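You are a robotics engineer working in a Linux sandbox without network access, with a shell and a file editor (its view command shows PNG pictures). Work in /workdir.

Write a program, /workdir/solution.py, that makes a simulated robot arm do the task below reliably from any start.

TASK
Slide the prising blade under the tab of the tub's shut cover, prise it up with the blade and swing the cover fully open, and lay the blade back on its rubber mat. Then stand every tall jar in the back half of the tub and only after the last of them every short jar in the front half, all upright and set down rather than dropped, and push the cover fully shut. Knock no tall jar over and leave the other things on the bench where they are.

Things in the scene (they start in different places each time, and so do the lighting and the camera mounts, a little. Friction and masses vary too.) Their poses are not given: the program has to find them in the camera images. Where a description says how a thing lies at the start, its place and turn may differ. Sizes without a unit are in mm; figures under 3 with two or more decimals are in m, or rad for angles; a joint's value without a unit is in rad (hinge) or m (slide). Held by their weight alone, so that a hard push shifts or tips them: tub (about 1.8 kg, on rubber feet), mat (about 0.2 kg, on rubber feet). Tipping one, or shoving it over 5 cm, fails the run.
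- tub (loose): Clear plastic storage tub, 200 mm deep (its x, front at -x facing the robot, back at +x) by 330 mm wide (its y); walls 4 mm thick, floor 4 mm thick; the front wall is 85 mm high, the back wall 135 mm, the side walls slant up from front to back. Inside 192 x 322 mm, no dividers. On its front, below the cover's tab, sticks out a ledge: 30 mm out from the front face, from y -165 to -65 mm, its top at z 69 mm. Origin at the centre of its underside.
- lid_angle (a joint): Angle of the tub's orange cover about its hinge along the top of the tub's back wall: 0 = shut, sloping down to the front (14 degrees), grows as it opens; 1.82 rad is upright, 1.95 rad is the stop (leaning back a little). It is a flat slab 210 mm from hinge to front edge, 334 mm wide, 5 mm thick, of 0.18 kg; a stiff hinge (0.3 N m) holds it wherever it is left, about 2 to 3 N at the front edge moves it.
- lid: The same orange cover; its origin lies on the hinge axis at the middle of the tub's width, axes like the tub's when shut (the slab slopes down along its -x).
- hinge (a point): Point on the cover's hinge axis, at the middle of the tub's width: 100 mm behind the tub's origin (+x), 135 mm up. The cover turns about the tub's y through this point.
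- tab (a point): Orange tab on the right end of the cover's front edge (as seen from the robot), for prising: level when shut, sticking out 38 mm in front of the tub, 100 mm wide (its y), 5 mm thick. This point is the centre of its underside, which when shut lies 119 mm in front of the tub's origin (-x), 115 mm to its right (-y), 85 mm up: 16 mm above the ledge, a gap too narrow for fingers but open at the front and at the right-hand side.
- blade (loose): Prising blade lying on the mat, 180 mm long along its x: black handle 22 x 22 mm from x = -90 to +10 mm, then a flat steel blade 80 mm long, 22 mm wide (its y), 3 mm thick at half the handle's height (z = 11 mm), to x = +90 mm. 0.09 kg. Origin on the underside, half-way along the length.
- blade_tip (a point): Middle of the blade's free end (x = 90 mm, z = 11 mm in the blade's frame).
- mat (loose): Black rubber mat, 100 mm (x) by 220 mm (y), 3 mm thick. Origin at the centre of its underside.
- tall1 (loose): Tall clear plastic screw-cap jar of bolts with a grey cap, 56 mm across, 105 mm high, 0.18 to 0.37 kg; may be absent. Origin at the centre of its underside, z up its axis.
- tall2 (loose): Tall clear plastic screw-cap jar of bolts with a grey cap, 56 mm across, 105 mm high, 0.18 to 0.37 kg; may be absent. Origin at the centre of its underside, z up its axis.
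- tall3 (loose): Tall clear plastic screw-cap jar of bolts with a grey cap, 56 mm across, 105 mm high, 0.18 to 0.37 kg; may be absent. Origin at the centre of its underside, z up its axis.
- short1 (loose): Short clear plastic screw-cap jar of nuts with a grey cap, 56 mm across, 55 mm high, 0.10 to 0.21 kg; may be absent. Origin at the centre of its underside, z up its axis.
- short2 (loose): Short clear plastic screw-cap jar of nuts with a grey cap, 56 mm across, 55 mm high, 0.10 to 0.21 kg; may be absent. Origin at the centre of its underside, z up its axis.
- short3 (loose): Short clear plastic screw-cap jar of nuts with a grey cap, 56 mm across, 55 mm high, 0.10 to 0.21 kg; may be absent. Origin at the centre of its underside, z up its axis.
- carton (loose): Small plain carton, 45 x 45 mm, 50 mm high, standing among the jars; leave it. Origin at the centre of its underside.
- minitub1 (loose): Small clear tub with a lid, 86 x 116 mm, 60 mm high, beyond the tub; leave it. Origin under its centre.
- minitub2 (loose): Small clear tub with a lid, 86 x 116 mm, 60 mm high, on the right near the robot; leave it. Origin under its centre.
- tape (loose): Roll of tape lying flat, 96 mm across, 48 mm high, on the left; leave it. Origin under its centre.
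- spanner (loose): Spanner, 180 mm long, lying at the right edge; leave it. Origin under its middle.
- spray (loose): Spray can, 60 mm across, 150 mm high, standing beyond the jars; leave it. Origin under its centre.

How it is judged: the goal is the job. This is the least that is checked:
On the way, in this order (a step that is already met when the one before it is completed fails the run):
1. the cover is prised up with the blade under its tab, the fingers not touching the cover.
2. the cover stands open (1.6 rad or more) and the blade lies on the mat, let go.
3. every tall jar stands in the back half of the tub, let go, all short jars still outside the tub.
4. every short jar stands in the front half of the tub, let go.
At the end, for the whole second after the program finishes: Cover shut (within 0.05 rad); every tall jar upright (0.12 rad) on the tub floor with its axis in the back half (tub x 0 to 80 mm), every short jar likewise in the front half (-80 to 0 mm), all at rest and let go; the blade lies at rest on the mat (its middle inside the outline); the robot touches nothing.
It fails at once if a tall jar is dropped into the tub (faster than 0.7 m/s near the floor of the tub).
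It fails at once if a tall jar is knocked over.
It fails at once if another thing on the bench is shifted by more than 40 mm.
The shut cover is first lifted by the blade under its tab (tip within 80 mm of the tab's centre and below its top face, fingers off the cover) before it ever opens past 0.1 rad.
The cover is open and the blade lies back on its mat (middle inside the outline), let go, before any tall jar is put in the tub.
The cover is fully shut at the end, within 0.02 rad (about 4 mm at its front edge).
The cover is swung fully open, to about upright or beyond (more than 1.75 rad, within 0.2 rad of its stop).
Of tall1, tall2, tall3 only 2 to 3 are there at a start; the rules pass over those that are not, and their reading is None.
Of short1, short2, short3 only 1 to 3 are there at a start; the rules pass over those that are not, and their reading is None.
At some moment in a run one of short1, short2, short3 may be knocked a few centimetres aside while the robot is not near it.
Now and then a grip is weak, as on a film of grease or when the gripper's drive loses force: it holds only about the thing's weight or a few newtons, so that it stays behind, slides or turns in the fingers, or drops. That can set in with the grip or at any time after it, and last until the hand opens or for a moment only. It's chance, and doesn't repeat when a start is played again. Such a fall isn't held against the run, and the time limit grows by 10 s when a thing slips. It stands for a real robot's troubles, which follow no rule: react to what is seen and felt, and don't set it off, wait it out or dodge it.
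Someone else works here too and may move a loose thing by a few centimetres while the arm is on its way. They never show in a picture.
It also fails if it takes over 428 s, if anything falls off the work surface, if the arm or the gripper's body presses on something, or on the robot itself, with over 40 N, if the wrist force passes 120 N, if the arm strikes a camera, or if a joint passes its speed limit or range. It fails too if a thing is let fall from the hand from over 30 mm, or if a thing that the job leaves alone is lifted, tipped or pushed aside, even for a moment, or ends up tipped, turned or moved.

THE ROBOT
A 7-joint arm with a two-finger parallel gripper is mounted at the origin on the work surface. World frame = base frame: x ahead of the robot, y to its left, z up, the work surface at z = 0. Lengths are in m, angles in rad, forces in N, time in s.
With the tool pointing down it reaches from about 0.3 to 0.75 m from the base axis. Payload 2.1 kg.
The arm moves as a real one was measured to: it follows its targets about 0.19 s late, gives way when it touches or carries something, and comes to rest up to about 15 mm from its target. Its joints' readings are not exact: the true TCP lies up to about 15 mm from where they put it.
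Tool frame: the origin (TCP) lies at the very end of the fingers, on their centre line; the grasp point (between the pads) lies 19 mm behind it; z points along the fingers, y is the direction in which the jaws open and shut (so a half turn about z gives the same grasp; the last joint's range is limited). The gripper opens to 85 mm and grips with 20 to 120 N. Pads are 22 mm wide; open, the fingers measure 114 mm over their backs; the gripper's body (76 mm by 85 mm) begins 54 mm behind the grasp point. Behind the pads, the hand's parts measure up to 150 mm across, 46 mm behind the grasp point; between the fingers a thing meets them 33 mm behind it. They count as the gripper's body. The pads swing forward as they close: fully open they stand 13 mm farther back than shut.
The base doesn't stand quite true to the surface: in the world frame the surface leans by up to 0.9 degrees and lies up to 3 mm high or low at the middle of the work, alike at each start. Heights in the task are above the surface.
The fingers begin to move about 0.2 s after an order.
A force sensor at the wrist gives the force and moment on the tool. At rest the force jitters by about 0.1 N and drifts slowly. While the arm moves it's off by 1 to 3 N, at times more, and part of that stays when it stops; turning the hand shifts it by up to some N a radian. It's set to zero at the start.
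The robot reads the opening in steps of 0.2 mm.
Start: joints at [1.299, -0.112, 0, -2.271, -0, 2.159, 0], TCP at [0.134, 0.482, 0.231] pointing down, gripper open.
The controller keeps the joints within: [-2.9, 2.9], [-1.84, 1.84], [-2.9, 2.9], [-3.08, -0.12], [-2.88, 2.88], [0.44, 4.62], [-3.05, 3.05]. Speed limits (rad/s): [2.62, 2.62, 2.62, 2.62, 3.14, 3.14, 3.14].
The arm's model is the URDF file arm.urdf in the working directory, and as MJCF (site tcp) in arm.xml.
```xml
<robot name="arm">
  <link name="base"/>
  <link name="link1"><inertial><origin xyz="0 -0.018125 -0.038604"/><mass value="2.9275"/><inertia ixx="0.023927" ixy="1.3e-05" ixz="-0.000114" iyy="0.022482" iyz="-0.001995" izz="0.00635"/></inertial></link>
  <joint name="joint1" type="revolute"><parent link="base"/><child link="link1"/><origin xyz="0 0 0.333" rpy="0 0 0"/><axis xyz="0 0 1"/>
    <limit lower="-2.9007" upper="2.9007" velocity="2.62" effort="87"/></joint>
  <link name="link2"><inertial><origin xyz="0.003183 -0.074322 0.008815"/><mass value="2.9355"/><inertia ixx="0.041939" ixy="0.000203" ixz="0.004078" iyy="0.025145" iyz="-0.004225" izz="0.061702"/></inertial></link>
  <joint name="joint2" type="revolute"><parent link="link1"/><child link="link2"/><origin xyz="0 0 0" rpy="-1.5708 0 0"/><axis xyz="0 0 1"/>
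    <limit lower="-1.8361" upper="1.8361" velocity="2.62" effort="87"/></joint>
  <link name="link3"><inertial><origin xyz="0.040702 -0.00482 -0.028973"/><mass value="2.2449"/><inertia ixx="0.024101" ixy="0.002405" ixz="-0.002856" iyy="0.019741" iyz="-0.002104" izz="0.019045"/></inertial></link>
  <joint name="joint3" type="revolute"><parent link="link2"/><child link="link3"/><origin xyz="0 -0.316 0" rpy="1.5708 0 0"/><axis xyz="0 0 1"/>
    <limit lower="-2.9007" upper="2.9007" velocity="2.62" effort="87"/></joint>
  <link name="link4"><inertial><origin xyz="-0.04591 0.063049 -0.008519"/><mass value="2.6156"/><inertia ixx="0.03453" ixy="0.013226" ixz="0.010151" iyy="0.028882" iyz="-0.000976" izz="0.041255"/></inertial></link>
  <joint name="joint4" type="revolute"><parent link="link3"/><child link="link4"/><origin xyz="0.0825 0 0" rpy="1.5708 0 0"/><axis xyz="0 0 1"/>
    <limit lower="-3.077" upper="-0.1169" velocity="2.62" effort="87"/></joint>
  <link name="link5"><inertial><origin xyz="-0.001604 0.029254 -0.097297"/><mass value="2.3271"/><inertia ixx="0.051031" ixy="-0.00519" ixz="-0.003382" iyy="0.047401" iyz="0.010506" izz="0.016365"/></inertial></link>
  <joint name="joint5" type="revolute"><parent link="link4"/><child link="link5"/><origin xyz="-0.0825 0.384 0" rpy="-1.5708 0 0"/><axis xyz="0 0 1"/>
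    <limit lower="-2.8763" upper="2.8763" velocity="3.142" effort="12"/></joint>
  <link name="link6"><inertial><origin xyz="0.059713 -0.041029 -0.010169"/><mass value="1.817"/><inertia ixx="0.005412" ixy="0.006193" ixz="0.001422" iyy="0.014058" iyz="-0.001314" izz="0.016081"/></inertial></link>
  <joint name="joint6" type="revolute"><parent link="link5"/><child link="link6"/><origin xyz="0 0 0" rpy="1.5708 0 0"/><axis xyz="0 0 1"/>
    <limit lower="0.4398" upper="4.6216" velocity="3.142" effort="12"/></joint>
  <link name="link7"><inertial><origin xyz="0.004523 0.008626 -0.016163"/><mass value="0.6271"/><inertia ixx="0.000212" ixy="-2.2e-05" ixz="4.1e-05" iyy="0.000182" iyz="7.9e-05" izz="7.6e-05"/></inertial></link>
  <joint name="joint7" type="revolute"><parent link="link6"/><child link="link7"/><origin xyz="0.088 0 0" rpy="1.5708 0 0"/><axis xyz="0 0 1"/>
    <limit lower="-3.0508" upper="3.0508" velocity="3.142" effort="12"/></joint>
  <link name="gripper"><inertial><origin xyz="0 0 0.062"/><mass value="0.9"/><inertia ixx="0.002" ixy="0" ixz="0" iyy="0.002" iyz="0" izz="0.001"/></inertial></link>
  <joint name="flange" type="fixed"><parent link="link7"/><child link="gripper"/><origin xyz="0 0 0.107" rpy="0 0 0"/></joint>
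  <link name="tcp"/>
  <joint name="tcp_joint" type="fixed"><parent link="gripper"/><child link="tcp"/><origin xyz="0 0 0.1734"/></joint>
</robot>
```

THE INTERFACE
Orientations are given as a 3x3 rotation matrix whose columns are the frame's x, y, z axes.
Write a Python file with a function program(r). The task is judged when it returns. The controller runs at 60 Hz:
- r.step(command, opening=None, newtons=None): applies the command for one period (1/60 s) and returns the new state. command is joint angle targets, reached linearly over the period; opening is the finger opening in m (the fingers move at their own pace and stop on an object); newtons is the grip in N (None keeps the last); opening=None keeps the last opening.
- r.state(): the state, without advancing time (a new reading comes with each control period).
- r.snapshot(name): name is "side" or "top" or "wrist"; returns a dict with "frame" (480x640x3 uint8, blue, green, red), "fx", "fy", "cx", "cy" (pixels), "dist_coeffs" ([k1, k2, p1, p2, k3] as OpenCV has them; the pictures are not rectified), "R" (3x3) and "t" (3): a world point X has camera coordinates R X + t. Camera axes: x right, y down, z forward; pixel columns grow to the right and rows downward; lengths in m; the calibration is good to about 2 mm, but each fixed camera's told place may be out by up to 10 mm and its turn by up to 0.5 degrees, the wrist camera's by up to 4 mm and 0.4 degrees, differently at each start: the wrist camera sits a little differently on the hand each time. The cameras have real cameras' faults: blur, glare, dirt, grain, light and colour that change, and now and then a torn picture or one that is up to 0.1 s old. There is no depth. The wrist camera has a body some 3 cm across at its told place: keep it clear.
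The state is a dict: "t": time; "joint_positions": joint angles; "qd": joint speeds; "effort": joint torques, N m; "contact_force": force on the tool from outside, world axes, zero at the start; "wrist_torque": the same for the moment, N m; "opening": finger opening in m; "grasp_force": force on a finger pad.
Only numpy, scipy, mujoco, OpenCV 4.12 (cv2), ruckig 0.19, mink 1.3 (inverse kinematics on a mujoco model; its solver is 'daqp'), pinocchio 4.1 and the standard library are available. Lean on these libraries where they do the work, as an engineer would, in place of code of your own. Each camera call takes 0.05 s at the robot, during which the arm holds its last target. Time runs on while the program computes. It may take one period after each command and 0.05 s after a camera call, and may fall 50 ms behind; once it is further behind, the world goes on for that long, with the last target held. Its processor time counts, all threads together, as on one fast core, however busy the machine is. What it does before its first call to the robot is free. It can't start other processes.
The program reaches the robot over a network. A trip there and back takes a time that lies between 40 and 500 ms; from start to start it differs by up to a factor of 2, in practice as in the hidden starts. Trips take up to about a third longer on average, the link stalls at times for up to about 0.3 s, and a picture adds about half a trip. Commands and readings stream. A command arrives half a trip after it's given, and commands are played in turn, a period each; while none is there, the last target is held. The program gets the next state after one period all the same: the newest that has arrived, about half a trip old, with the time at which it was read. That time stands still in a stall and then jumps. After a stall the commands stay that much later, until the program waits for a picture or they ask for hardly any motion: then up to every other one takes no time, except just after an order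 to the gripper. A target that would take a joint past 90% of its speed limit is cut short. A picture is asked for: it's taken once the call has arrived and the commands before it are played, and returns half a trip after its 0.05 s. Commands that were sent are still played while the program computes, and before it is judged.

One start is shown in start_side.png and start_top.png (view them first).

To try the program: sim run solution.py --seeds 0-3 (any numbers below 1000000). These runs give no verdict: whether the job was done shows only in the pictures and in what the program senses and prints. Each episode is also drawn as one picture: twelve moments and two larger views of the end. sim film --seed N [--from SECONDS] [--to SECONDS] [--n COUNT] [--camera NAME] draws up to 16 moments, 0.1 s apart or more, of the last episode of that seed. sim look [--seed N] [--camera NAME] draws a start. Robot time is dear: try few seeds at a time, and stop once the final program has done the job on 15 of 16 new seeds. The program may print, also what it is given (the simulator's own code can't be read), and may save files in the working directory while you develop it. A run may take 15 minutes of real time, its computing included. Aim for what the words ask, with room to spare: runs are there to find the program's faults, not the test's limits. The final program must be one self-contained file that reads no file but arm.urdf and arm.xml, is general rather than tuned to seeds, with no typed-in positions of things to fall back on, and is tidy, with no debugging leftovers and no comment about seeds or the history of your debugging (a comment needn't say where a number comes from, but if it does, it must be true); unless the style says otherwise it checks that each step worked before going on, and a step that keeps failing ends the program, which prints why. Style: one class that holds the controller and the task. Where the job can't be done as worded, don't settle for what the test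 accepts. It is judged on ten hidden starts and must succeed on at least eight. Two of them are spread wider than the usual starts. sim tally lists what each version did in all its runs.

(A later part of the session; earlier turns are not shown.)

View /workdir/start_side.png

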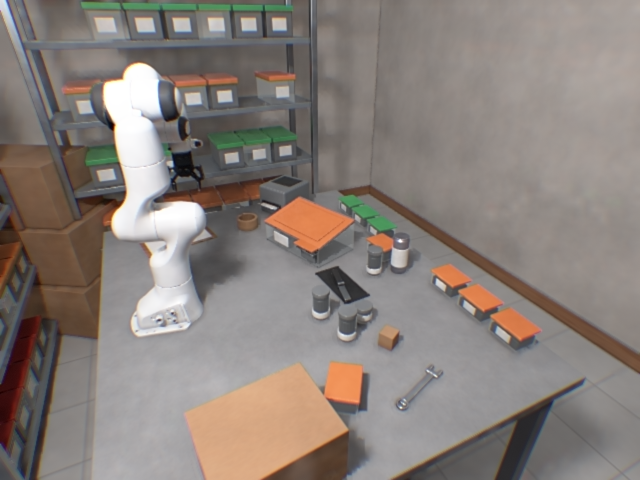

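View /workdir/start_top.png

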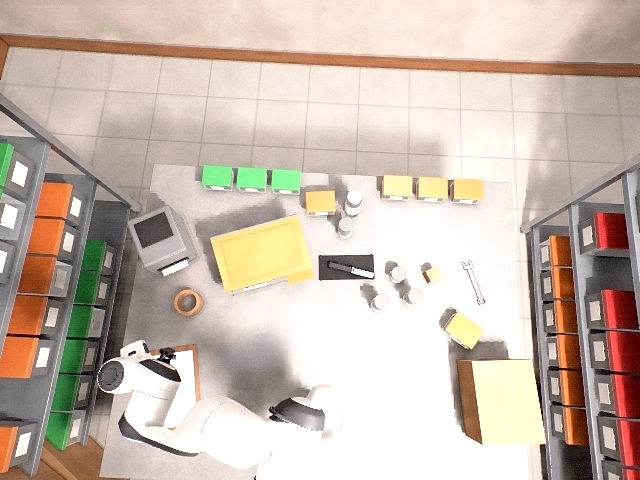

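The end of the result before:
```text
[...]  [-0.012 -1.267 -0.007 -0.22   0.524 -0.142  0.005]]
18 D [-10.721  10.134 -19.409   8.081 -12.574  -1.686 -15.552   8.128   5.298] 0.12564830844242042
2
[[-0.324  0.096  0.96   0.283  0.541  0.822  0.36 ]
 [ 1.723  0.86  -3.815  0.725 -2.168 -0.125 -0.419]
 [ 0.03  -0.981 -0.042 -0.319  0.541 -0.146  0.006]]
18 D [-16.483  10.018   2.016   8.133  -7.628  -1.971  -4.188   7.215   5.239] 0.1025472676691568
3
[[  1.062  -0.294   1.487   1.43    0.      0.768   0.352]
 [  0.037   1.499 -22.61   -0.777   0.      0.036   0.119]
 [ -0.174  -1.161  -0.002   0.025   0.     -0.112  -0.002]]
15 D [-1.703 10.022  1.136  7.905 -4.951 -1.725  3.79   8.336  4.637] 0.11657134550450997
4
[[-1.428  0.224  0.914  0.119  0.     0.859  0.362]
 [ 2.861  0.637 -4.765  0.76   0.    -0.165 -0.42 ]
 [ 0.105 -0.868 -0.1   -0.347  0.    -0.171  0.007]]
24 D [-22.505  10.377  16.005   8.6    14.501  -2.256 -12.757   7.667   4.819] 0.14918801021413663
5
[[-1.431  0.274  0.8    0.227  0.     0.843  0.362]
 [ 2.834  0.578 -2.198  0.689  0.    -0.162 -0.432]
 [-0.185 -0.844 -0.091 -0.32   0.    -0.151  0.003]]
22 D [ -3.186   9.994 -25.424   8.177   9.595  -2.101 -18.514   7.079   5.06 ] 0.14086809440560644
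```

```bash
cd /workdir; cat > solution.py <<'E'
"""Prise a tub open with a blade, stand jars in it and shut it again.

All seeing is done with the wrist camera, by fitting the things' known outlines to the edges in
its pictures. A first survey of the bench also calibrates the arm's joint readings, the lean of
the bench and the camera's mount; from then on everything is in a frame with the bench at z = 0.

A thing's pose is (x, y, z, yaw). A hand pose is (x, y, z, yaw, tilt) of the TCP: the fingers
point down, tilt swings them towards the direction yaw, and the camera is on the opposite side.
"""
from collections import deque
from types import SimpleNamespace

import cv2
import mink
import mujoco
import numpy as np
from scipy.optimize import least_squares
from scipy.signal import convolve, windows
from scipy.spatial.transform import Rotation

# The arm. Stiffness, friction and sag were fitted to its logged torques.
DT = 1 / 60
LAG = 0.17
JOINT_STIFFNESS = np.array([50.5, 54.0, 30.0, 39.5, 23.6, 14.0, 5.8])
TOOL_STIFFNESS = np.array([173.0] * 3 + [18.6] * 3)
FRICTION = np.array([0.8, 0.8, 0.6, 0.78, 0.55, 0.74, 0.32])
SAG_TORQUE = np.array([0, -0.35, 0, -0.35, 0, -0.07, 0])
JOINT_SPEED = np.array([0.9, 0.9, 0.9, 0.9, 1.2, 1.2, 1.4])
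FAST, MEDIUM, SLOW, CREEP = 0.30, 0.12, 0.05, 0.018
OPEN = 0.085

# The things.
JAR_RADIUS, TALL, SHORT = 0.028, 0.105, 0.055
CAN_HEIGHT = 0.150
TUB_FLOOR = 0.004
HINGE = np.array([0.100, 0.0, 0.135])
SLOPE = np.arctan2(0.050, 0.200)
COVER_STOP = 1.95
MAT_TOP = 0.003
BLADE_TIP = np.array([0.090, 0.0, 0.011])

# How the job is done.
BLADE_GRIP = np.array([-0.030, 0.0, 0.003])
PRISE_POINT = np.array([-0.114, -0.125, 0.077])
GRIP_DEPTH = {TALL: 0.036, SHORT: 0.030}
GRIP_TILT = {TALL: 0.15, SHORT: 0.0}
SLOTS = {TALL: [(0.048, y) for y in (0.086, -0.086, 0.0)], SHORT: [(-0.046, y) for y in (0.086, -0.086, 0.0)]}
HOVER = 0.185
TRIES = 4

# Camera stations over the arm's reach: bearing, radius, height, turn of the hand, tilt.
SURVEY = [(0.72, 0.50, 0.38, 0.0, 0.0), (0.42, 0.56, 0.38, 0.0, 0.0), (0.15, 0.46, 0.34, 0.0, 0.0),
          (-0.12, 0.64, 0.34, 0.0, 0.15), (-0.38, 0.48, 0.34, 0.0, 0.0), (-0.64, 0.62, 0.34, 0.0, 0.0),
          (-0.95, 0.50, 0.34, 0.0, 0.0), (-0.60, 0.50, 0.34, -1.2, 0.0), (-0.15, 0.56, 0.34, 0.0, 0.0),
          (0.15, 0.50, 0.36, 1.2, 0.0)]
SWEEP = [(-0.08, 0.62, 0.33, 0.0, 0.0), (-0.30, 0.50, 0.33, 0.0, 0.0), (-0.55, 0.62, 0.33, 0.0, 0.0),
         (-0.85, 0.50, 0.33, 0.0, 0.0)]

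# The parts of a wrist picture that the hand hides.
OPEN_HAND = [(0, 480), (0, 395), (130, 375), (205, 308), (258, 308), (262, 420), (300, 450), (500, 450),
             (470, 390), (478, 308), (545, 308), (640, 370), (640, 480)]
CLOSED_HAND = [(0, 480), (0, 400), (170, 350), (260, 292), (480, 292), (560, 340), (640, 350), (640, 480)]


# ---------------------------------------------------------------- geometry

def rot_z(angle):
    c, s = np.cos(angle), np.sin(angle)
    return np.array([[c, -s, 0], [s, c, 0], [0, 0, 1.0]])


def rot_y(angle):
    c, s = np.cos(angle), np.sin(angle)
    return np.array([[c, 0, s], [0, 1.0, 0], [-s, 0, c]])


def wrap(angle):
    return (angle + np.pi) % (2 * np.pi) - np.pi


def bearing(point):
    return np.arctan2(point[1], point[0])


def placed(pose, points):
    """Points of a thing's own frame in the bench frame."""
    return np.asarray(points, float) @ rot_z(pose[3]).T + pose[:3]


def local(pose, points):
    """Points of the bench frame in a thing's own frame."""
    return (np.asarray(points, float) - pose[:3]) @ rot_z(pose[3])


def swung(points, angle):
    """Points of the shut cover, in the tub's frame, once the cover is opened by an angle."""
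    return (np.asarray(points, float) - HINGE) @ rot_y(angle).T + HINGE


def hand_axes(yaw, tilt):
    return rot_z(yaw) @ rot_y(-tilt) * (1, -1, -1)


def hand_pose(point, yaw, tilt=0.0):
    """A hand pose whose yaw is taken within the last joint's turn."""
    return np.r_[point, bearing(point) + wrap(yaw - bearing(point)), tilt]


def at_height(pose, z):
    return np.r_[pose[:2], z, pose[3:]]


def edges(corners, step, closed=False):
    """An outline along a polyline: an array of (point, point a little farther along)."""
    corners = np.asarray(corners, float)
    samples = []
    for a, b in zip(corners, np.roll(corners, -1, 0) if closed else corners[1:]):
        length = np.linalg.norm(b - a)
        n = max(2, int(length / step))
        points = a + np.outer((np.arange(n) + 1) / (n + 1), b - a)
        samples.append(np.stack([points, points + (b - a) * 1e-4 / length], 1))
    return np.concatenate(samples)


def rectangle(x0, x1, half_width, z):
    return np.array([(x0, half_width, z), (x1, half_width, z), (x1, -half_width, z), (x0, -half_width, z)])


def ring(radius):
    angles = np.linspace(0, 2 * np.pi, 72, endpoint=False)[:, None] + [0, 0.004]
    return radius * np.stack([np.cos(angles), np.sin(angles), 0 * angles], -1)


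CAP_EDGES = ring(0.0283)
MAT_CORNERS = rectangle(-0.05, 0.05, 0.11, MAT_TOP)
MAT_EDGES = edges(MAT_CORNERS, 0.008, closed=True)
STEEL_CORNERS = rectangle(0.016, 0.09, 0.011, 0.0125)
HANDLE_CORNERS = rectangle(0.002, -0.09, 0.011, 0.021)
STEEL_EDGES = edges(STEEL_CORNERS, 0.0025)
BLADE_EDGES = np.concatenate([STEEL_EDGES, edges(HANDLE_CORNERS, 0.005)])
COVER_CORNERS = np.array([(0.100, -0.167, 0.135), (0.100, 0.167, 0.135), (-0.1037, 0.167, 0.084),
                          (-0.1037, -0.065, 0.084), (-0.138, -0.065, 0.085), (-0.138, -0.165, 0.085),
                          (-0.1037, -0.166, 0.084)])
COVER_EDGES = edges(COVER_CORNERS, 0.007, closed=True)
PAD_EDGES = np.concatenate([edges(np.array(line) * (1, side, 1), 0.001) for side in (1, -1) for line in (
    [(-0.011, 0.0502, -0.023), (-0.011, 0.0502, -0.015)], [(-0.011, 0.0495, -0.0132), (-0.011, 0.0435, -0.0132)],
    [(-0.009, 0.0427, -0.0132), (0.008, 0.0427, -0.0132)], [(0.011, 0.0427, -0.017), (0.011, 0.0427, -0.035)])])


def cover_outline(tub, angle, view):
    """The cover's silhouette: of its upper and lower edges, those that look farther out."""
    lower = placed(tub, swung(COVER_EDGES, angle))
    upper = placed(tub, swung(COVER_EDGES + (-0.001, 0, 0.005), angle))
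    low, high = project(view, lower), project(view, upper)
    along, rise = low[:, 1] - low[:, 0], high[:, 0] - low[:, 0]
    winding = np.sign(cv2.contourArea(low[:, 0].astype(np.float32), oriented=True))
    outside = winding * (rise[:, 0] * along[:, 1] - rise[:, 1] * along[:, 0]) > 0
    return np.where(outside[:, None, None], upper, lower)


def hand_clearance(pose, opening, obstacles):
    """The least level distance from the hand's parts to obstacles (x, y, height) that reach up to them."""
    h = opening / 2
    # x from, x to, |y| from, |y| to, and how far behind the TCP the part begins
    parts = [(-0.011, 0.011, h, h + 0.008, 0.003), (-0.011, 0.011, h, h + 0.015, 0.020),
             (-0.015, 0.015, h, h + 0.025, 0.040), (-0.020, 0.020, 0, h + 0.033, 0.052),
             (-0.038, 0.038, 0, 0.045, 0.070), (-0.020, 0.020, 0, 0.070, 0.085), (-0.100, 0, 0, 0.040, 0.115)]
    x, y, z = local(pose, obstacles).T
    least = 0.03
    for x0, x1, y0, y1, behind in parts:
        shift = -behind * np.sin(pose[4])
        level = np.hypot(x - np.clip(x, x0 + shift, x1 + shift), np.abs(y) - np.clip(np.abs(y), y0, y1))
        gap = np.maximum(level, behind + x0 * abs(np.sin(pose[4])) - z - 0.004)
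        least = min(least, gap.min(initial=least))
    return least


# ---------------------------------------------------------------- pictures

def make_view(shot, hidden):
    """A rectified picture, also in log brightness, with a mask of its usable pixels."""
    K = np.array([[shot["fx"], 0, shot["cx"]], [0, shot["fy"], shot["cy"]], [0, 0, 1.0]])
    frame = cv2.undistort(shot["frame"], K, np.asarray(shot["dist_coeffs"], float))
    image = cv2.log(cv2.GaussianBlur(frame.astype(np.float32), (0, 0), 1.0) + float(0.15 * frame.mean() + 1))
    valid = np.zeros(frame.shape[:2], np.uint8)
    valid[8:-8, 8:-8] = 1
    cv2.fillPoly(valid, [np.array(hidden)], 0)
    return SimpleNamespace(K=K, frame=frame, image=image, valid=valid)


def project(view, points):
    p = (points @ view.R.T + view.t) @ view.K.T
    return p[..., :2] / np.maximum(p[..., 2:], 1e-3)


def sample(image, pixels):
    pixels = np.clip(pixels, -1e3, 1e4).astype(np.float32)
    return cv2.remap(image, pixels[..., 0], pixels[..., 1], cv2.INTER_LINEAR)


def make_grid(centre, half, cell):
    n = (2 * np.ceil(np.ones(2) * half / cell) + 1).astype(int)
    return SimpleNamespace(origin=np.asarray(centre[:2]) - cell * (n // 2), cell=cell, size=(int(n[0]), int(n[1])))


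def grid_points(grid):
    return grid.origin + grid.cell * np.dstack(np.meshgrid(*map(np.arange, grid.size)))


def flatten(view, grid, z):
    """The picture and its mask as maps of the level plane at height z: columns along x, rows along y."""
    plane = np.array([[grid.cell, 0, grid.origin[0]], [0, grid.cell, grid.origin[1]], [0, 0, z]])
    H = view.K @ (view.R @ plane + np.outer(view.t, [0, 0, 1]))
    flags = cv2.INTER_LINEAR | cv2.WARP_INVERSE_MAP
    image, seen = (cv2.warpPerspective(a, H, grid.size, flags=flags) for a in (view.image, view.valid))
    return image, seen.astype(np.float32)


def mosaic(views, grid, z, measure):
    """The mean over the views of measure(map, mask)."""
    total, count = 0, 0
    for view in views:
        image, seen = flatten(view, grid, z)
        if seen.any():
            total = total + seen[..., None] * np.atleast_3d(measure(image, seen))
            count = count + seen[..., None]
    return (total / np.maximum(count, 1)).astype(np.float32)


def redness(image, seen=None):
    return image[..., 2] - 0.5 * (image[..., 0] + image[..., 1])


def brightness(image, seen):
    grey = image[..., 1]
    return np.clip(grey - np.median(grey[seen > 0][::7]), -0.7, 0.3)


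def sharp_edges(image, seen):
    """The direction of sharp edges as a doubled angle, and their presence; faint ones count fully."""
    fine = image - cv2.GaussianBlur(image, (0, 0), 1.5)
    gx, gy = cv2.Sobel(fine, -1, 1, 0), cv2.Sobel(fine, -1, 0, 1)
    xx, yy, xy = (cv2.transform(g, np.ones((1, 3), np.float32)) for g in (gx * gx, gy * gy, gx * gy))
    energy = xx + yy
    noise = np.median(energy[seen > 0][::7]) + 1e-6
    norm = 0.5 * (energy + cv2.blur(energy, (5, 5))) + 2 * noise
    return np.dstack([(xx - yy) / norm, 2 * xy / norm, energy / (energy + 20 * noise)]) * seen[..., None]


def correlate(field, kernel):
    return cv2.filter2D(field, -1, kernel.astype(np.float32), borderType=cv2.BORDER_CONSTANT)


def outline_match(field, grid, outline, yaw=0.0):
    """How well an outline, turned by yaw, lies along sharp edges when put at each cell."""
    outline = (outline @ rot_z(yaw).T)[..., :2]
    along = outline[:, 1] - outline[:, 0]
    angle = 2 * np.arctan2(along[:, 1], along[:, 0]) + np.pi
    cells = np.round(outline[:, 0] / grid.cell).astype(int)
    n = np.abs(cells).max()
    score = 0
    for channel, weight in enumerate((np.cos(angle), np.sin(angle))):
        kernel = np.zeros((2 * n + 1, 2 * n + 1))
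        np.add.at(kernel, (cells[:, 1] + n, cells[:, 0] + n), weight / len(cells))
        score = score + correlate(field[..., channel], kernel)
    return score


def area_kernel(grid, corners, yaw=0.0, rim=0):
    """A kernel for the mean inside a polygon, less the mean over a rim of some cells around it."""
    cells = np.round((corners @ rot_z(yaw).T)[:, :2] / grid.cell).astype(np.int32)
    n = np.abs(cells).max() + rim
    inside = cv2.fillPoly(np.zeros((2 * n + 1, 2 * n + 1), np.float32), [cells + n], 1)
    around = cv2.dilate(inside, np.ones((2 * rim + 1, 2 * rim + 1))) - inside
    return inside / inside.sum() - around / max(around.sum(), 1)


def peak(score, grid):
    _, best, _, cell = cv2.minMaxLoc(score)
    return best, grid.origin + grid.cell * np.array(cell)


def best_pose(grid, yaws, score):
    """The pose on the bench with the highest score(yaw)."""
    _, xy, yaw = max(((*peak(score(yaw), grid), yaw) for yaw in yaws), key=lambda found: found[0])
    return np.r_[xy, 0, yaw]


def find_edges(view, outline, reach):
    """The picture's edges within reach pixels of an outline."""
    offsets = np.arange(-reach - 1, reach + 1.1, 0.5)
    pixels = project(view, outline)
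    along = pixels[:, 1] - pixels[:, 0]
    along /= np.linalg.norm(along, axis=1, keepdims=True) + 1e-12
    normal = along[:, ::-1] * (1, -1)
    lines = pixels[:, :1] + offsets[:, None] * normal[:, None]
    seen = sample(view.valid, lines).min(1) > 0
    profile = sum(sample(view.image, lines + k * along[:, None]) for k in (-2, 0, 2)) / 3
    slope = np.sqrt(np.mean((profile[:, 2:] - profile[:, :-2]) ** 2, 2))
    left, mid, right = slope[:, :-2], slope[:, 1:-1], slope[:, 2:]
    merit = ((mid > left) & (mid >= right) & (mid > 0.004)) * np.sqrt(mid) * np.exp(-(offsets[2:-2] / reach) ** 2)
    at = np.arange(len(merit)), merit.argmax(1)
    shift = offsets[2:-2][at[1]] + 0.25 * (left - right)[at] / np.minimum((left - 2 * mid + right)[at], -1e-9)
    keep = seen & (merit[at] > 0)
    return SimpleNamespace(view=view, keep=keep, visible=seen.sum(), normal=normal[keep],
                           pixels=(pixels[:, 0] + shift[:, None] * normal)[keep],
                           weight=np.minimum(mid[at] / 0.012, 1)[keep])


def misses(match, outline):
    """How many pixels each point of an outline is off the edge found for it."""
    return ((project(match.view, outline[match.keep, 0]) - match.pixels) * match.normal).sum(1)


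def fit_outline(views, outline, start, spread, reaches=(8, 4, 2)):
    """Fits outline(parameters, view) to the views' edges, the parameters held loosely to start.

    Returns the parameters and the share of the visible outline that lies on an edge."""
    start, spread = np.array(start, float), np.array(spread, float)
    params = start
    for reach in reaches:
        matches = [find_edges(view, outline(params, view), reach) for view in views]
        matches = [m for m in matches if m.visible >= 0.3 * len(m.keep) and m.keep.any()]
        if not matches:
            return start, 0.0
        weights = np.concatenate([m.weight for m in matches])

        def errors(p):
            return np.concatenate([misses(m, outline(p, m.view)) for m in matches])

        params = least_squares(lambda p: np.r_[weights * errors(p), (p - start) / spread], params,
                               x_scale=spread, loss="cauchy", f_scale=reach / 3, max_nfev=6).x
    return params, (weights * (np.abs(errors(params)) < 1.5)).sum() / sum(m.visible for m in matches)


def find_tub(views, grid):
    """Roughly where the shut tub stands, from the colour of its cover."""
    red = mosaic(views, grid, 0.112, redness)
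    return best_pose(grid, np.arange(-0.9, 1.5, 0.04), lambda yaw: correlate(red, area_kernel(grid, COVER_CORNERS, yaw, 4)))


def find_mat(views, grid):
    """Roughly where the mat lies, from its darkness."""
    dark = -mosaic(views, grid, MAT_TOP, brightness)
    return best_pose(grid, np.arange(-1.55, 1.6, 0.07), lambda yaw: correlate(dark, area_kernel(grid, MAT_CORNERS, yaw, 3)))


def find_blade(views, near, half, z):
    """The blade's pose, or None, where it lies on a floor at height z."""
    grid = make_grid(near, half + 0.09, 0.002)
    field, light = (mosaic(views, grid, z + 0.015, measure) for measure in (sharp_edges, brightness))

    def score(yaw):
        contrast = sum(sign * correlate(light, area_kernel(grid, part, yaw))
                       for sign, part in ((1, STEEL_CORNERS), (-1, HANDLE_CORNERS)))
        return outline_match(field, grid, BLADE_EDGES, yaw) + 0.5 * contrast

    start = at_height(best_pose(grid, np.arange(0, 2 * np.pi, 0.06), score), z)
    pose, support = fit_outline(views, lambda p, _: placed(p, BLADE_EDGES), start, (0.005, 0.005, 0.001, 0.05), (5, 3, 2))
    return pose if support > 0.5 else None


def find_caps(views, grid, heights, floor=0.0):
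    """Round tops at the given heights above a floor, best first; each has its centre and height."""
    inner, whole = (area_kernel(grid, ring(radius)[:, 0]) for radius in (0.021, JAR_RADIUS))
    found = []
    for height in heights:
        total, count = 0, 0
        for view in views:
            image, seen = flatten(view, grid, floor + height)
            if not seen.any():
                continue
            field = sharp_edges(image, seen)
            clutter = field[..., 2] * (height != CAN_HEIGHT) + (redness(image) > 0.3)
            score = outline_match(field, grid, CAP_EDGES) - 1.5 * correlate(clutter, inner)
            in_sight = correlate(seen, whole) > 0.9
            total = total + in_sight * cv2.dilate(np.maximum(score, 0), np.ones((3, 3)))
            count = count + in_sight
        score = (total / (count + 0.3) + np.zeros(grid.size[::-1])).astype(np.float32)
        for _ in range(6):
            best, xy = peak(score, grid)
            if best < 0.3:
                break
            score[np.linalg.norm(grid_points(grid) - xy, axis=2) < 0.03] = 0
            centre, support = fit_outline(views, lambda p, _: CAP_EDGES + p, [*xy, floor + height], (0.005, 0.005, 0.002), (4, 2))
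            if support > 0.35 and abs(centre[2] - floor - height) < 0.012:
                found.append(SimpleNamespace(centre=centre, height=height, merit=best + support))
    caps = []
    for cap in sorted(found, key=lambda c: -c.merit):
        if all(np.linalg.norm((cap.centre - other.centre)[:2]) > 0.05 for other in caps):
            caps.append(cap)
    return caps


def find_clutter(views, grid):
    """Points (x, y, height) on the carton and the small tubs, from their colours."""
    points = []
    for height in (0.050, 0.060):
        coloured = mosaic(views, grid, height, lambda image, _: redness(image) > 0.22)[..., 0] > 0.65
        rim = cv2.morphologyEx(cv2.morphologyEx(coloured.astype(np.uint8), cv2.MORPH_OPEN, np.ones((4, 4))),
                               cv2.MORPH_GRADIENT, np.ones((3, 3)))
        points.append(np.insert(grid_points(grid)[rim > 0], 2, height, 1))
    return np.concatenate(points)


def find_cover(views, tub):
    """The tub's pose and the cover's angle near a known pose of the tub, or None."""
    def coverage(angle):
        total = 0
        for view, orange in zip(views, oranges):
            corners = project(view, placed(tub, swung(COVER_CORNERS, angle))) / 4
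            total += orange[cv2.fillPoly(np.zeros(orange.shape, np.uint8), [corners.astype(np.int32)], 1) > 0].sum()
        return total

    oranges = [(((redness(v.image) > 0.35) - 0.5) * v.valid)[::4, ::4] for v in views]
    angle = max(np.arange(0, COVER_STOP + 0.02, 0.03), key=coverage)
    fit, support = fit_outline(views, lambda p, view: cover_outline(p[:4], p[4], view), np.r_[tub, angle],
                               (0.01, 0.01, 0.0005, 0.03, 0.05), (24, 12, 6, 3))
    return (fit[:4], fit[4]) if support > 0.45 else None


# ---------------------------------------------------------------- controller and task

class TubTask:
    def __init__(self, robot):
        self.robot = robot
        self.model = mujoco.MjModel.from_xml_path("arm.xml")
        self.data = mujoco.MjData(self.model)
        self.configuration = mink.Configuration(self.model)
        self.reach_task = mink.FrameTask("tcp", "site", position_cost=1.0, orientation_cost=0.5, lm_damping=0.01)
        self.posture_task = mink.PostureTask(self.model, cost=[0, 0, 0.03, 0, 0, 0, 0])
        self.posture_task.set_target(np.zeros(7))
        self.limits = [mink.ConfigurationLimit(self.model, min_distance_from_limits=0.07)]
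        self.shoulder = self.model.body_pos[1].copy()
        self.bench = make_grid((0.45, 0.0), np.array([0.45, 0.70]), 0.005)
        self.jar_area = make_grid((0.50, -0.25), 0.38, 0.002)

        self.state = robot.state()
        self.goal = np.array(self.state["joint_positions"])
        self.recent_goals = deque([self.goal], maxlen=60)
        self.delay = 0.5
        self.friction_sign = np.zeros(7)
        self.trim = np.zeros(7)
        self.weight = 0.0
        self.opening, self.newtons = OPEN, 60
        self.told_mount = self.mount = None

        self.tub = self.mat = self.blade = None
        self.cover_angle = 0.0
        self.caps, self.clutter = [], np.zeros((0, 3))
        self.stowed = {TALL: 0, SHORT: 0}

    def say(self, message):
        print(f"{self.state['t']:6.1f} s  {message}")

    # ------------------------------------------------------------ kinematics

    def tool(self, q=None):
        """The TCP's position and axes at joint readings q, by default the latest."""
        self.data.qpos[:] = self.state["joint_positions"] if q is None else q
        mujoco.mj_kinematics(self.model, self.data)
        return self.data.site_xpos[0].copy(), self.data.site_xmat[0].reshape(3, 3).copy()

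    def pose_at(self, q=None):
        point, axes = self.tool(q)
        yaw = np.arctan2(axes[0, 1], -axes[1, 1])
        return hand_pose(point, yaw, np.arcsin(axes[2, 0]))

    def solve(self, pose, q, iterations=4):
        """Joint angles for a hand pose, starting from q; None if it is out of reach."""
        axes = mink.SO3.from_matrix(hand_axes(*pose[3:]))
        self.reach_task.set_target(mink.SE3.from_rotation_and_translation(axes, pose[:3]))
        self.configuration.update(q)
        for _ in range(iterations):
            step = mink.solve_ik(self.configuration, [self.reach_task, self.posture_task], 1.0, "daqp",
                                 damping=1e-5, limits=self.limits)
            self.configuration.integrate_inplace(step, 1.0)
            error = self.reach_task.compute_error(self.configuration)
            if np.abs(error).max() < 2e-5:
                break
        return self.configuration.q if np.linalg.norm(error * [1, 1, 1, 0.2, 0.2, 0.2]) < 0.002 else None

    def reachable(self, pose):
        turn = bearing(pose) - pose[3]
        seed = np.array([bearing(pose), 0.2, 0, -2.0, 0, 2.2, np.clip(turn, -2.8, 2.8)])
        q = self.solve(pose, seed, 25) if abs(turn) < 2.8 else None
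        return q is not None and -2.97 < q[3] < -0.65

    # ------------------------------------------------------------ controller

    def tick(self, goal, speed=np.zeros(7), acceleration=np.zeros(7), learn=True):
        """One control period. The target leads the goal by what lag, friction and load take away."""
        self.recent_goals.append(goal)
        goals = np.array(self.recent_goals)[-int((self.delay + 0.15) / DT):]
        errors = goals - self.state["joint_positions"]
        error = errors[np.linalg.norm(errors, axis=1).argmin()] * (learn and np.ptp(goals, axis=0).max() < 0.25)
        self.friction_sign = np.clip(self.friction_sign + (speed / 0.0008 + 1500 * error) * DT, -1, 1)
        self.trim = np.clip(self.trim + np.clip(error, -0.01, 0.01) * DT * 0.45 / (self.delay + 0.2), -0.03, 0.03)

        self.tool(goal)
        mujoco.mj_comPos(self.model, self.data)
        mujoco.mj_makeM(self.model, self.data)
        jacobian, inertial = np.zeros((6, 7)), np.zeros(7)
        mujoco.mj_jacSite(self.model, self.data, jacobian[:3], jacobian[3:], 0)
        mujoco.mj_mulM(self.model, self.data, inertial, acceleration)
        stiffness = np.diag(JOINT_STIFFNESS) + jacobian.T * TOOL_STIFFNESS @ jacobian
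        torque = FRICTION * self.friction_sign + SAG_TORQUE + jacobian[2] * self.weight + inertial
        target = goal + LAG * speed + self.trim + np.linalg.solve(stiffness, torque)
        self.goal = goal
        self.state = self.robot.step(target, opening=self.opening, newtons=self.newtons)

    def hold(self, seconds, learn=False):
        for _ in range(int(seconds / DT)):
            self.tick(self.goal, learn=learn)

    def settle(self, tolerance=0.0012, timeout=2.0):
        """Waits for the hand to come to rest at its goal."""
        point, axes = self.tool(self.goal)
        for _ in range(int((timeout + self.delay) / DT)):
            self.tick(self.goal)
            now, now_axes = self.tool()
            if (np.linalg.norm(now - point) < tolerance and np.abs(now_axes - axes).max() < 6 * tolerance
                    and np.abs(self.state["qd"]).max() < 0.02):
                return

    def plan(self, legs):
        """Joint goals, one per period, along legs of (hand pose, speed) with rounded corners."""
        def polar(pose):
            return np.r_[np.hypot(*pose[:2]), bearing(pose), pose[2:]]

        path, times, last = [self.goal], [0.0], self.pose_at(self.goal)
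        for pose, speed in legs:
            length = np.linalg.norm((pose - last)[:3])
            n = int(max(length / 0.015, np.abs(pose - last)[3:].max() / 0.12)) + 1
            for radius, angle, *rest in np.linspace(polar(last), polar(pose), n + 1)[1:]:
                q = self.solve(np.r_[radius * np.cos(angle), radius * np.sin(angle), rest], path[-1])
                if q is None:
                    raise RuntimeError(f"the way to {np.round(pose, 3)} is out of reach")
                times.append(times[-1] + max(length / n / speed, np.max(np.abs(q - path[-1]) / JOINT_SPEED), 1e-4))
                path.append(q)
            last = pose
        window = windows.hann(33)
        clock = np.arange(-len(window), times[-1] / DT + len(window)) * DT
        goals = np.stack([np.interp(clock, times, joint) for joint in np.transpose(path)], 1)
        return convolve(goals, window[:, None] / window.sum(), "valid", "direct")

    def move(self, *legs, stop=None, learn=True):
        """Follows the legs. If stop() comes true on the way, halts where the arm is and returns True."""
        goals = self.plan(legs)
        speeds = np.gradient(goals, DT, axis=0)
        for step in zip(goals, speeds, np.gradient(speeds, DT, axis=0)):
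            self.tick(*step, learn=learn)
            if stop and stop():
                return self.halt()
        for _ in range(int((self.delay + 0.1) / DT) if stop else 0):
            self.tick(self.goal, learn=learn)
            if stop():
                return self.halt()
        return False

    def halt(self):
        """Draws the goal back to where the arm is."""
        for _ in range(2):
            for goal in np.linspace(self.goal, self.state["joint_positions"], 12):
                self.tick(goal, learn=False)
            self.friction_sign[:] = 0
            self.hold(self.delay)
        return True

    def feeler(self, direction, newtons):
        """A test for a steady push on the hand along a direction, beyond what is felt now."""
        rest, felt = self.force(), deque(maxlen=5)

        def pushed():
            felt.append((self.state["contact_force"] - rest) @ direction)
            return min(felt) > newtons
        return pushed

    def force(self):
        readings = []
        for _ in range(5):
            self.tick(self.goal, learn=False)
            readings.append(self.state["contact_force"])
        return np.mean(readings, 0)

    def grip(self, opening, newtons=None):
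        """Moves the fingers and returns the opening at which they stop."""
        self.opening, self.newtons = opening, newtons or self.newtons
        self.hold(self.delay + 0.3)
        widths = deque(maxlen=12)
        for _ in range(int(2.5 / DT)):
            self.tick(self.goal, learn=False)
            widths.append(self.state["opening"])
            if len(widths) == widths.maxlen and np.ptp(widths) < 0.0005:
                break
        return self.state["opening"]

    # ------------------------------------------------------------ camera

    def look(self):
        """A wrist picture with the arm at rest."""
        self.hold(0.3)
        for _ in range(4):
            before = self.state["t"]
            shot = self.robot.snapshot("wrist")
            self.state = self.robot.state()
            self.delay = 0.7 * self.delay + 0.3 * np.clip(self.state["t"] - before, 0.15, 0.85)
            if np.abs(self.state["qd"]).max() < 0.015:
                break
        view = make_view(shot, OPEN_HAND if self.state["opening"] > 0.08 else CLOSED_HAND)
        view.q = np.array(self.state["joint_positions"])
        if self.mount is None:
            point, axes = self.tool(view.q)
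            camera_axes = np.transpose(shot["R"])
            self.told_mount = self.mount = (axes.T @ (-camera_axes @ shot["t"] - point), axes.T @ camera_axes)
        self.aim(view)
        return view

    def aim(self, view):
        """Gives a view its camera pose under the present calibration."""
        point, axes = self.tool(view.q)
        view.R = (axes @ self.mount[1]).T
        view.t = -view.R @ (point + axes @ self.mount[0])

    def tour(self, stations):
        views = []
        for angle, radius, z, turn, tilt in stations:
            self.move((np.array([radius * np.cos(angle), radius * np.sin(angle), z, angle + turn, tilt]), FAST))
            views.append(self.look())
        return views

    def set_calibration(self, values):
        """Offsets of joints 2 to 7, the base's height and lean, and the camera's shift and turn."""
        lean = Rotation.from_rotvec([*values[7:9], 0])
        self.model.qpos0[1:] = -values[:6]
        self.model.body_pos[1] = lean.apply(self.shoulder) + (0, 0, values[6])
        self.model.body_quat[1] = lean.as_quat()[[3, 0, 1, 2]]
        self.mount = (self.told_mount[0] + values[9:12], Rotation.from_rotvec(values[12:15]).as_matrix() @ self.told_mount[1])

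    def calibrate(self, views, things, values):
        """Adjusts the calibration and the things' poses until all the views agree.

        things are (outline(pose, view), pose); their heights are known. The finger pads count too."""
        def pad_outline(shift, view):
            point, axes = self.tool(view.q)
            return (PAD_EDGES + shift) @ axes.T + point

        pads = SimpleNamespace(K=views[0].K, q=views[0].q, valid=np.ones_like(views[0].valid),
                               image=np.median([view.image for view in views[:5]], 0))
        self.aim(pads)
        shift, support = fit_outline([pads], pad_outline, np.zeros(3), [0.003] * 3, (16, 12, 6, 3))
        pad_match = find_edges(pads, pad_outline(shift, pads), 3)
        pad_match.weight *= support > 0.35
        sightings = []
        for index, (outline, pose) in enumerate(things):
            for view in views:
                fit, support = fit_outline([view], outline, pose, (0.01, 0.01, 0.005, 0.02), (12, 5, 3) if index < 2 else (5, 3))
                if support > 0.5:
                    sightings.append((index, find_edges(view, outline(fit, view), 2), local(fit, outline(fit, view))))

        def poses_of(x):
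            return [np.r_[p[:2], pose[2], p[2]] for p, (_, pose) in zip(x[15:].reshape(-1, 3), things)]

        def errors(x):
            self.set_calibration(x[:15])
            for view in views + [pads]:
                self.aim(view)
            poses = poses_of(x)
            off = [0.3 * m.weight * misses(m, placed(poses[i], shape)) for i, m, shape in sightings]
            return np.concatenate(off + [0.5 * pad_match.weight * misses(pad_match, pad_outline(0, pads)), (x - prior) / spread])

        prior = np.r_[np.zeros(15), np.ravel([pose[[0, 1, 3]] for _, pose in things])]
        spread = np.r_[[0.012] * 6, 0.004, 0.01, 0.01, [0.002] * 3, [0.004] * 3, [0.02, 0.02, 0.05] * len(things)]
        x = least_squares(errors, np.r_[values, prior[15:]], x_scale=spread, loss="soft_l1", f_scale=0.4, max_nfev=12).x
        self.residual = np.median(np.abs(errors(x)))/0.3
        return x[:15], poses_of(x)

    # ------------------------------------------------------------ what is where

    def survey(self):
        self.look()
        self.move((at_height(self.pose_at(), 0.36), FAST))
        self.study(self.tour(SURVEY))

    def study(self, views):
        """Finds everything in the survey's views and calibrates on it."""
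        def mat_outline(pose, _):
            return placed(pose, MAT_EDGES)

        def shut_outline(pose, view):
            return cover_outline(pose, 0, view)

        def cap_outline(pose, _):
            return CAP_EDGES + pose[:3]

        things = [(shut_outline, find_tub(views, self.bench)), (mat_outline, find_mat(views, self.bench))]
        values, (self.tub, self.mat) = self.calibrate(views, things, np.zeros(15))
        self.caps = find_caps(views, self.jar_area, (SHORT, TALL, CAN_HEIGHT))
        things = [(shut_outline, self.tub), (mat_outline, self.mat)]
        things += [(cap_outline, np.r_[cap.centre[:2], cap.height, 0]) for cap in self.jars()]
        values, (self.tub, self.mat, *centres) = self.calibrate(views, things, values)
        for cap, centre in zip(self.jars(), centres):
            cap.centre = centre[:3]
        self.values = values
        for name, outline, pose in (("tub", shut_outline, self.tub), ("mat", mat_outline, self.mat)):
            if fit_outline(views, outline, pose, [0.001] * 4, (2,))[1] < 0.4:
                raise RuntimeError(f"the {name} was not found")
        clutter = find_clutter(views, make_grid((0.45, -0.1), np.array([0.45, 0.6]), 0.003))
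        self.clutter = clutter[np.any(np.abs(local(self.tub, clutter)[:, :2]) > (0.17, 0.2), axis=1)]
        self.blade = find_blade(views, self.mat, 0.08, MAT_TOP)
        self.say(f"found {len(self.jars(TALL))} tall and {len(self.jars(SHORT))} short jars")

    def jars(self, height=None):
        """The jars that still stand on the bench."""
        return [cap for cap in self.caps if cap.height in ((height,) if height else (TALL, SHORT))]

    def obstacles(self, near, ignore=None):
        """Points (x, y, height) on everything around a place."""
        walls = edges([(-0.13, -0.167, 0.09), (-0.13, -0.065, 0.09), (-0.1, -0.065, 0.09), (-0.1, 0.167, 0.09),
                       (0.1, 0.167, 0.14), (0.1, -0.167, 0.14)], 0.005, closed=True)[:, 0]
        points = [self.clutter, placed(self.tub, walls), placed(self.tub, swung(COVER_EDGES[:, 0], self.cover_angle))]
        points += [ring(0.032 if cap.height == CAN_HEIGHT else JAR_RADIUS)[:, 0] + cap.centre
                   for cap in self.caps if cap is not ignore]
        points = np.concatenate(points)
        return points[np.linalg.norm(points[:, :2] - near[:2], axis=1) < 0.15]

    def over_tub(self, point, tilt=0.0):
        return hand_pose(placed(self.tub, point), self.tub[3], tilt)

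    def inspect_cover(self):
        """Looks down on the tub to measure its pose and its cover's angle."""
        for y in (0.0, -0.04, 0.04):
            pose = self.over_tub((-0.01, y, 0.43), 0.25)
            self.move((at_height(self.pose_at(self.goal), max(self.tool()[0][2], 0.3)), FAST), (pose, FAST))
            found = find_cover([self.look()], self.tub)
            if found:
                self.tub, self.cover_angle = found
                self.say(f"the cover stands at {self.cover_angle:.3f} rad")
                return
        raise RuntimeError("the cover cannot be made out")

    # ------------------------------------------------------------ the blade

    def pick_blade(self):
        """Takes the blade by its handle, the camera over the steel."""
        self.opening = OPEN
        for _ in range(TRIES):
            known = self.blade if self.blade is not None else self.mat + (0, 0, MAT_TOP, np.pi / 2)
            self.move((hand_pose(placed(known, (-0.045, 0, 0.16)), known[3] + np.pi), FAST))
            self.blade = find_blade([self.look()], known, 0.06, MAT_TOP)
            if self.blade is None or np.abs(placed(self.blade, BLADE_TIP) - placed(known, BLADE_TIP)).max() > 0.012:
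                continue
            grasp = hand_pose(placed(self.blade, BLADE_GRIP), self.blade[3] + np.pi)
            self.say(f"blade {self.blade} clearance {hand_clearance(grasp, 0.044, self.obstacles(grasp))}")
            self.opening = 0.044
            self.move((at_height(grasp, 0.13), MEDIUM))
            self.settle(0.003)
            self.move((at_height(grasp, 0.04), MEDIUM), (grasp, SLOW), stop=self.feeler((0, 0, 1), 8))
            self.settle()
            width = self.grip(0, 100)
            self.say(f"grip {width} at {self.pose_at()-grasp}")
            self.weight = 0.9
            self.move((at_height(grasp, 0.02), SLOW), (at_height(grasp, 0.15), MEDIUM))
            tip = self.blade_tip(self.look())
            self.say(f"tip {tip}")
            return tip
        raise RuntimeError("the blade could not be picked up")

    def blade_tip(self, view):
        """The held blade's tip in the tool frame, or None if the blade is not sitting as it was gripped."""
        def in_tool(p, points):
            return (points - BLADE_GRIP) @ rot_y(p[2]).T * (-1, 1, -1) + (0, p[0], p[1])

        point, axes = self.tool(view.q)
        sides = STEEL_EDGES[STEEL_EDGES[:, 0, 0] < 0.07]
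        fit, support = fit_outline([view], lambda p, _: in_tool(p, sides) @ axes.T + point, np.zeros(3), (0.002, 0.002, 0.05))
        self.say(f"in hand {fit} {support}")
        return in_tool(fit, BLADE_TIP)

    def prise_pose(self, tip_point, slant, tip):
        """The hand pose that puts the blade's tip at a point of the tub's frame, slanting in from the right."""
        yaw = self.tub[3] + slant + np.pi
        return hand_pose(placed(self.tub, tip_point) - hand_axes(yaw, 0) @ tip, yaw)

    def prise(self, tip):
        """Slides the blade under the tab and swings the cover to its stop with it."""
        def merit(slant):
            poses = [self.prise_pose(p, slant, tip) for p in (before, under, arc[-1])]
            if not all(map(self.reachable, poses)):
                return -1
            return min(hand_clearance(pose, 0.022, self.obstacles(pose)) for pose in poses[:2]) - 0.01 * abs(slant - 0.6)

        start = max(self.cover_angle - 0.1, 0)
        under = swung(PRISE_POINT, start)
        before = under - (0.05, 0, 0)
        arc = [swung(PRISE_POINT + (0.008 * min(a / 0.5, 1) * (a > 0.15), 0, 0), a) for a in np.linspace(start, COVER_STOP + 0.02, 25)]
        slant = max(np.arange(0.3, 1.3, 0.1), key=merit)
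        self.say(f"slant {slant} {merit(slant)}")
        above = self.prise_pose(under + (0, 0, 0.06), slant, tip)
        self.move((at_height(above, 0.16), FAST))
        self.move((self.prise_pose(under + (0.06, 0, 0.10), slant, tip), MEDIUM))
        view = self.look()
        fit, support = fit_outline([view], lambda p, v: cover_outline(p, 0, v), self.tub, (0.005,0.005,0.003,0.01))
        self.say(f"tub refit {fit-self.tub} {support}")
        self.move((self.prise_pose(under + (-0.005, 0, 0.03), slant, tip), MEDIUM))
        self.settle()
        touched = self.move((self.prise_pose(under, slant, tip), CREEP), stop=self.feeler((0, 0, 1), 2.5), learn=False)
        point, axes = self.tool()
        self.say(f"touch {touched} tip at {local(self.tub, point + axes @ tip)}")
        self.move((self.prise_pose(under + (-0.005, 0, 0.03), slant, tip), SLOW), (self.prise_pose(before + (0, 0, 0.03), slant, tip), SLOW),
                  (self.prise_pose(before, slant, tip), SLOW))
        self.settle()
        blocked = self.move((self.prise_pose(under, slant, tip), 0.03), stop=self.feeler(-rot_z(self.tub[3])[:, 0], 5))
        point, axes = self.tool()
        self.say(f"blocked {blocked} tip at {local(self.tub, point + axes @ tip)}")
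        self.look()
        self.move(*[(self.prise_pose(p, slant, tip), SLOW if i < 4 else 0.08) for i, p in enumerate(arc)], learn=False)
        self.hold(0.8)
        point, axes = self.tool()
        self.say(f"tip at {local(self.tub, point + axes @ tip)} for {arc[-1]}")
        self.move((self.prise_pose(arc[-1] - (0.07, 0, 0), slant, tip), MEDIUM))
        self.blade_tip(self.look())

    def lay_blade(self):
        """Lays the blade along the middle of the mat."""
        yaw = self.pose_at()[3]
        poses = [self.mat + (0, 0, MAT_TOP, turn) for turn in (np.pi / 2, -np.pi / 2)]
        self.blade = min(poses, key=lambda p: abs(hand_pose(p[:3], p[3] + np.pi)[3] - yaw))
        release = hand_pose(placed(self.blade, BLADE_GRIP), self.blade[3] + np.pi)
        self.move((at_height(release, 0.2), FAST))
        self.look()
        self.move((at_height(release, 0.03), MEDIUM))
        self.settle(0.003)
        touched = self.move((release - (0, 0, 0.012, 0, 0), CREEP), stop=self.feeler((0, 0, 1), 4), learn=False)
        self.say(f"laid {touched} {self.pose_at()-release}")
        self.weight = 0
        self.grip(0.044)
        self.move((at_height(release, 0.03), SLOW), (at_height(release, HOVER), FAST))
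        self.grip(OPEN)
        self.say(f"blade {find_blade([self.look()], self.blade, 0.04, MAT_TOP)-self.blade}")

    def open_cover(self):
        self.prise(self.pick_blade())
        self.lay_blade()
        self.inspect_cover()

    # ------------------------------------------------------------ the jars

    def best_grasp(self, jar):
        """The hand pose and opening that take a jar with most room to spare, and that room."""
        obstacles, options = self.obstacles(jar.centre, jar), []
        for turn in np.arange(-2.4, 2.41, 0.15):
            tilt = GRIP_TILT[jar.height]
            yaw = bearing(jar.centre) + turn
            pose = hand_pose(jar.centre + (0, 0, 0.019 - GRIP_DEPTH[jar.height]) + 0.019 * hand_axes(yaw, tilt)[:, 2], yaw, tilt)
            for opening in (0.082, 0.074, 0.068):
                room = min(hand_clearance(pose, opening, obstacles), 0.018)
                options.append((min(room, opening / 2 - JAR_RADIUS) + 0.5 * room - 0.001 * abs(turn), pose, opening, room))
        for _, pose, opening, room in sorted(options, key=lambda option: -option[0]):
            if self.reachable(pose) and self.reachable(at_height(pose, 0.22)):
                return pose, opening, room
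        raise RuntimeError("a jar stands out of reach")

    def pick_jar(self, jar):
        self.opening = OPEN
        grasp, opening, room = self.best_grasp(jar)
        self.move((at_height(grasp, 0.24), FAST), (at_height(grasp, HOVER), FAST))
        caps = find_caps([self.look()], make_grid(jar.centre, 0.12, 0.0015), (SHORT, TALL))
        self.say(f"jar {jar.centre} room {room} opening {opening} sees {[(c.centre-jar.centre, round(c.merit,2)) for c in caps]}")
        same = [c for c in caps if c.height == jar.height]
        jar.centre = min(same, key=lambda c: np.linalg.norm(c.centre - jar.centre)).centre
        grasp, opening, room = self.best_grasp(jar)
        self.opening = opening
        self.move((at_height(grasp, HOVER), FAST), (at_height(grasp, 0.125), MEDIUM))
        self.settle(0.002)
        self.move((grasp, 0.07), stop=self.feeler((0, 0, 1), 6))
        self.say(f"at {self.pose_at()-grasp}")
        width = self.grip(0, 80)
        rest = self.force()
        self.weight = 2.6 if jar.height == TALL else 1.5
        self.move((grasp + (0, 0, 0.015, 0, 0), SLOW))
        self.look()
        self.say(f"width {width} weight {self.force()-rest}")
        self.caps = [cap for cap in self.caps if cap is not jar]
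        return grasp

    def place_jar(self, height, grasp):
        x, y = SLOTS[height][self.stowed[height]]
        tilt = GRIP_TILT[height]
        lift = grasp[2] + 0.135
        release = self.over_tub((x + 0.019 * np.sin(tilt), y, grasp[2] + TUB_FLOOR), tilt)
        self.move((at_height(grasp, lift), 0.2), (self.over_tub((-0.04, -0.27, lift), tilt), FAST),
                  (self.over_tub((-0.03, y, lift), tilt), FAST), (at_height(release, lift), 0.2))
        self.look()
        self.settle(0.002)
        self.move((release + (0, 0, 0.015, 0, 0), 0.09), stop=self.feeler((0, 0, 1), 7))
        self.settle()
        touched = self.move((release - (0, 0, 0.015, 0, 0), CREEP), stop=self.feeler((0, 0, 1), self.weight + 1.5), learn=False)
        self.say(f"down {touched} {self.pose_at()-release}")
        self.weight = 0
        self.grip(0.066)
        here = self.pose_at(self.goal)
        self.move((here + (0, 0, 0.04, 0, 0), 0.07), (at_height(here, 0.2), 0.2))
        self.grip(OPEN)
        slot = placed(self.tub, (x, y, 0))
        caps = find_caps([self.look()], make_grid(slot, 0.07, 0.0015), (height,), TUB_FLOOR)
        self.say(f"placed {[(local(self.tub, c.centre), round(c.merit,2)) for c in caps]}")
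        self.stowed[height] += 1
        self.move((self.over_tub((-0.04, -0.2, 0.24)), FAST))

    def stow(self, height):
        while self.jars(height):
            jar = max(self.jars(height), key=lambda j: self.best_grasp(j)[2])
            self.place_jar(height, self.pick_jar(jar))

    # ------------------------------------------------------------ shutting

    def shut_cover(self):
        """Hooks the closed fingers behind the cover, draws it forward and presses it down."""
        def pose(angle, off, radius=0.180):
            slope = angle - SLOPE
            point = HINGE + rot_y(slope) @ (-radius, 0.02, 0.005 + off)
            return self.over_tub(point, 0.3 * np.clip((slope - 0.6) / 1.0, 0, 1))

        self.inspect_cover()
        self.opening = 0
        behind = pose(self.cover_angle, 0.040)
        self.move((at_height(behind, 0.40), FAST))
        self.grip(0)
        self.move((behind, MEDIUM), stop=self.feeler((0, 0, 1), 8))
        self.move(*[(pose(a, 0.011 * abs(np.sin(a - SLOPE))), 0.1) for a in np.linspace(self.cover_angle, 0.1, 20)], learn=False)
        shut = pose(0, 0)
        touched = self.move((shut - (0, 0, 0.04, 0, 0), 0.025), stop=self.feeler((0, 0, 1), 12), learn=False)
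        self.say(f"pressed {touched} {self.pose_at()-shut}")
        self.opening = 0
        self.move((at_height(shut, 0.2), MEDIUM))
        self.opening = OPEN
        self.inspect_cover()

    def run(self):
        try:
            self.survey()
            self.open_cover()
            self.move((self.over_tub((-0.06, -0.2, 0.3)), FAST))
            self.stow(TALL)
            self.stow(SHORT)
            self.shut_cover()
            self.say("done")
        except RuntimeError as error:
            self.say(f"stopped: {error}")


def program(r):
    TubTask(r).run()
E
cat > dev/off.py <<'E'
import sys,pickle,time; sys.path.insert(0,'/workdir')
from solution import *
np.set_printoptions(precision=4,suppress=True,linewidth=200)
class Fake:
    def __init__(s,pics): s.pics=pics; s.i=0; s.cur=pics[0]
    def state(s): return dict(s.cur['state'],qd=np.zeros(7))
    def step(s,*a,**k): return s.state()
    def snapshot(s,n): s.cur=s.pics[s.i]; s.i+=1; return s.cur
def draw(v,outs):
    im=cv2.convertScaleAbs(v.frame,alpha=120/v.frame.mean()); im=cv2.resize(im,None,fx=2,fy=2,interpolation=cv2.INTER_CUBIC)
    for o in outs:
        for u in project(v,o[:,0] if o.ndim==3 else o):
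            if abs(u).max()<2000: cv2.circle(im,tuple(np.round(u*2+.5).astype(int)),1,(0,255,0),-1)
    return im
if __name__=='__main__':
  ims=[]
  for k in range(6):
    log,p=pickle.load(open(f'data/sv{k}.pkl','rb')); W=[a for a in p if a['name']=='wrist' and a['state']['opening']>.08]
    T=TubTask(Fake(W)); V=[T.look() for _ in W]
    t=time.process_time(); T.study(V); print(k,'time',time.process_time()-t,'res',T.residual); print(T.values); print(T.tub,T.mat,T.blade)
    for c in T.caps: print('   ',c.height,c.centre,round(c.merit,2))
    if k in(1,3,4):
      for v in (V[1],V[4]): ims.append(draw(v,[cover_outline(T.tub,0,v),placed(T.mat,MAT_EDGES),placed(T.blade,BLADE_EDGES),T.clutter]+[CAP_EDGES+c.centre for c in T.caps])[:760])
  cv2.imwrite('pics/m.png',np.vstack([np.hstack(ims[i:i+2]) for i in(0,2,4)]))
E
OMP_NUM_THREADS=1 python dev/off.py
```

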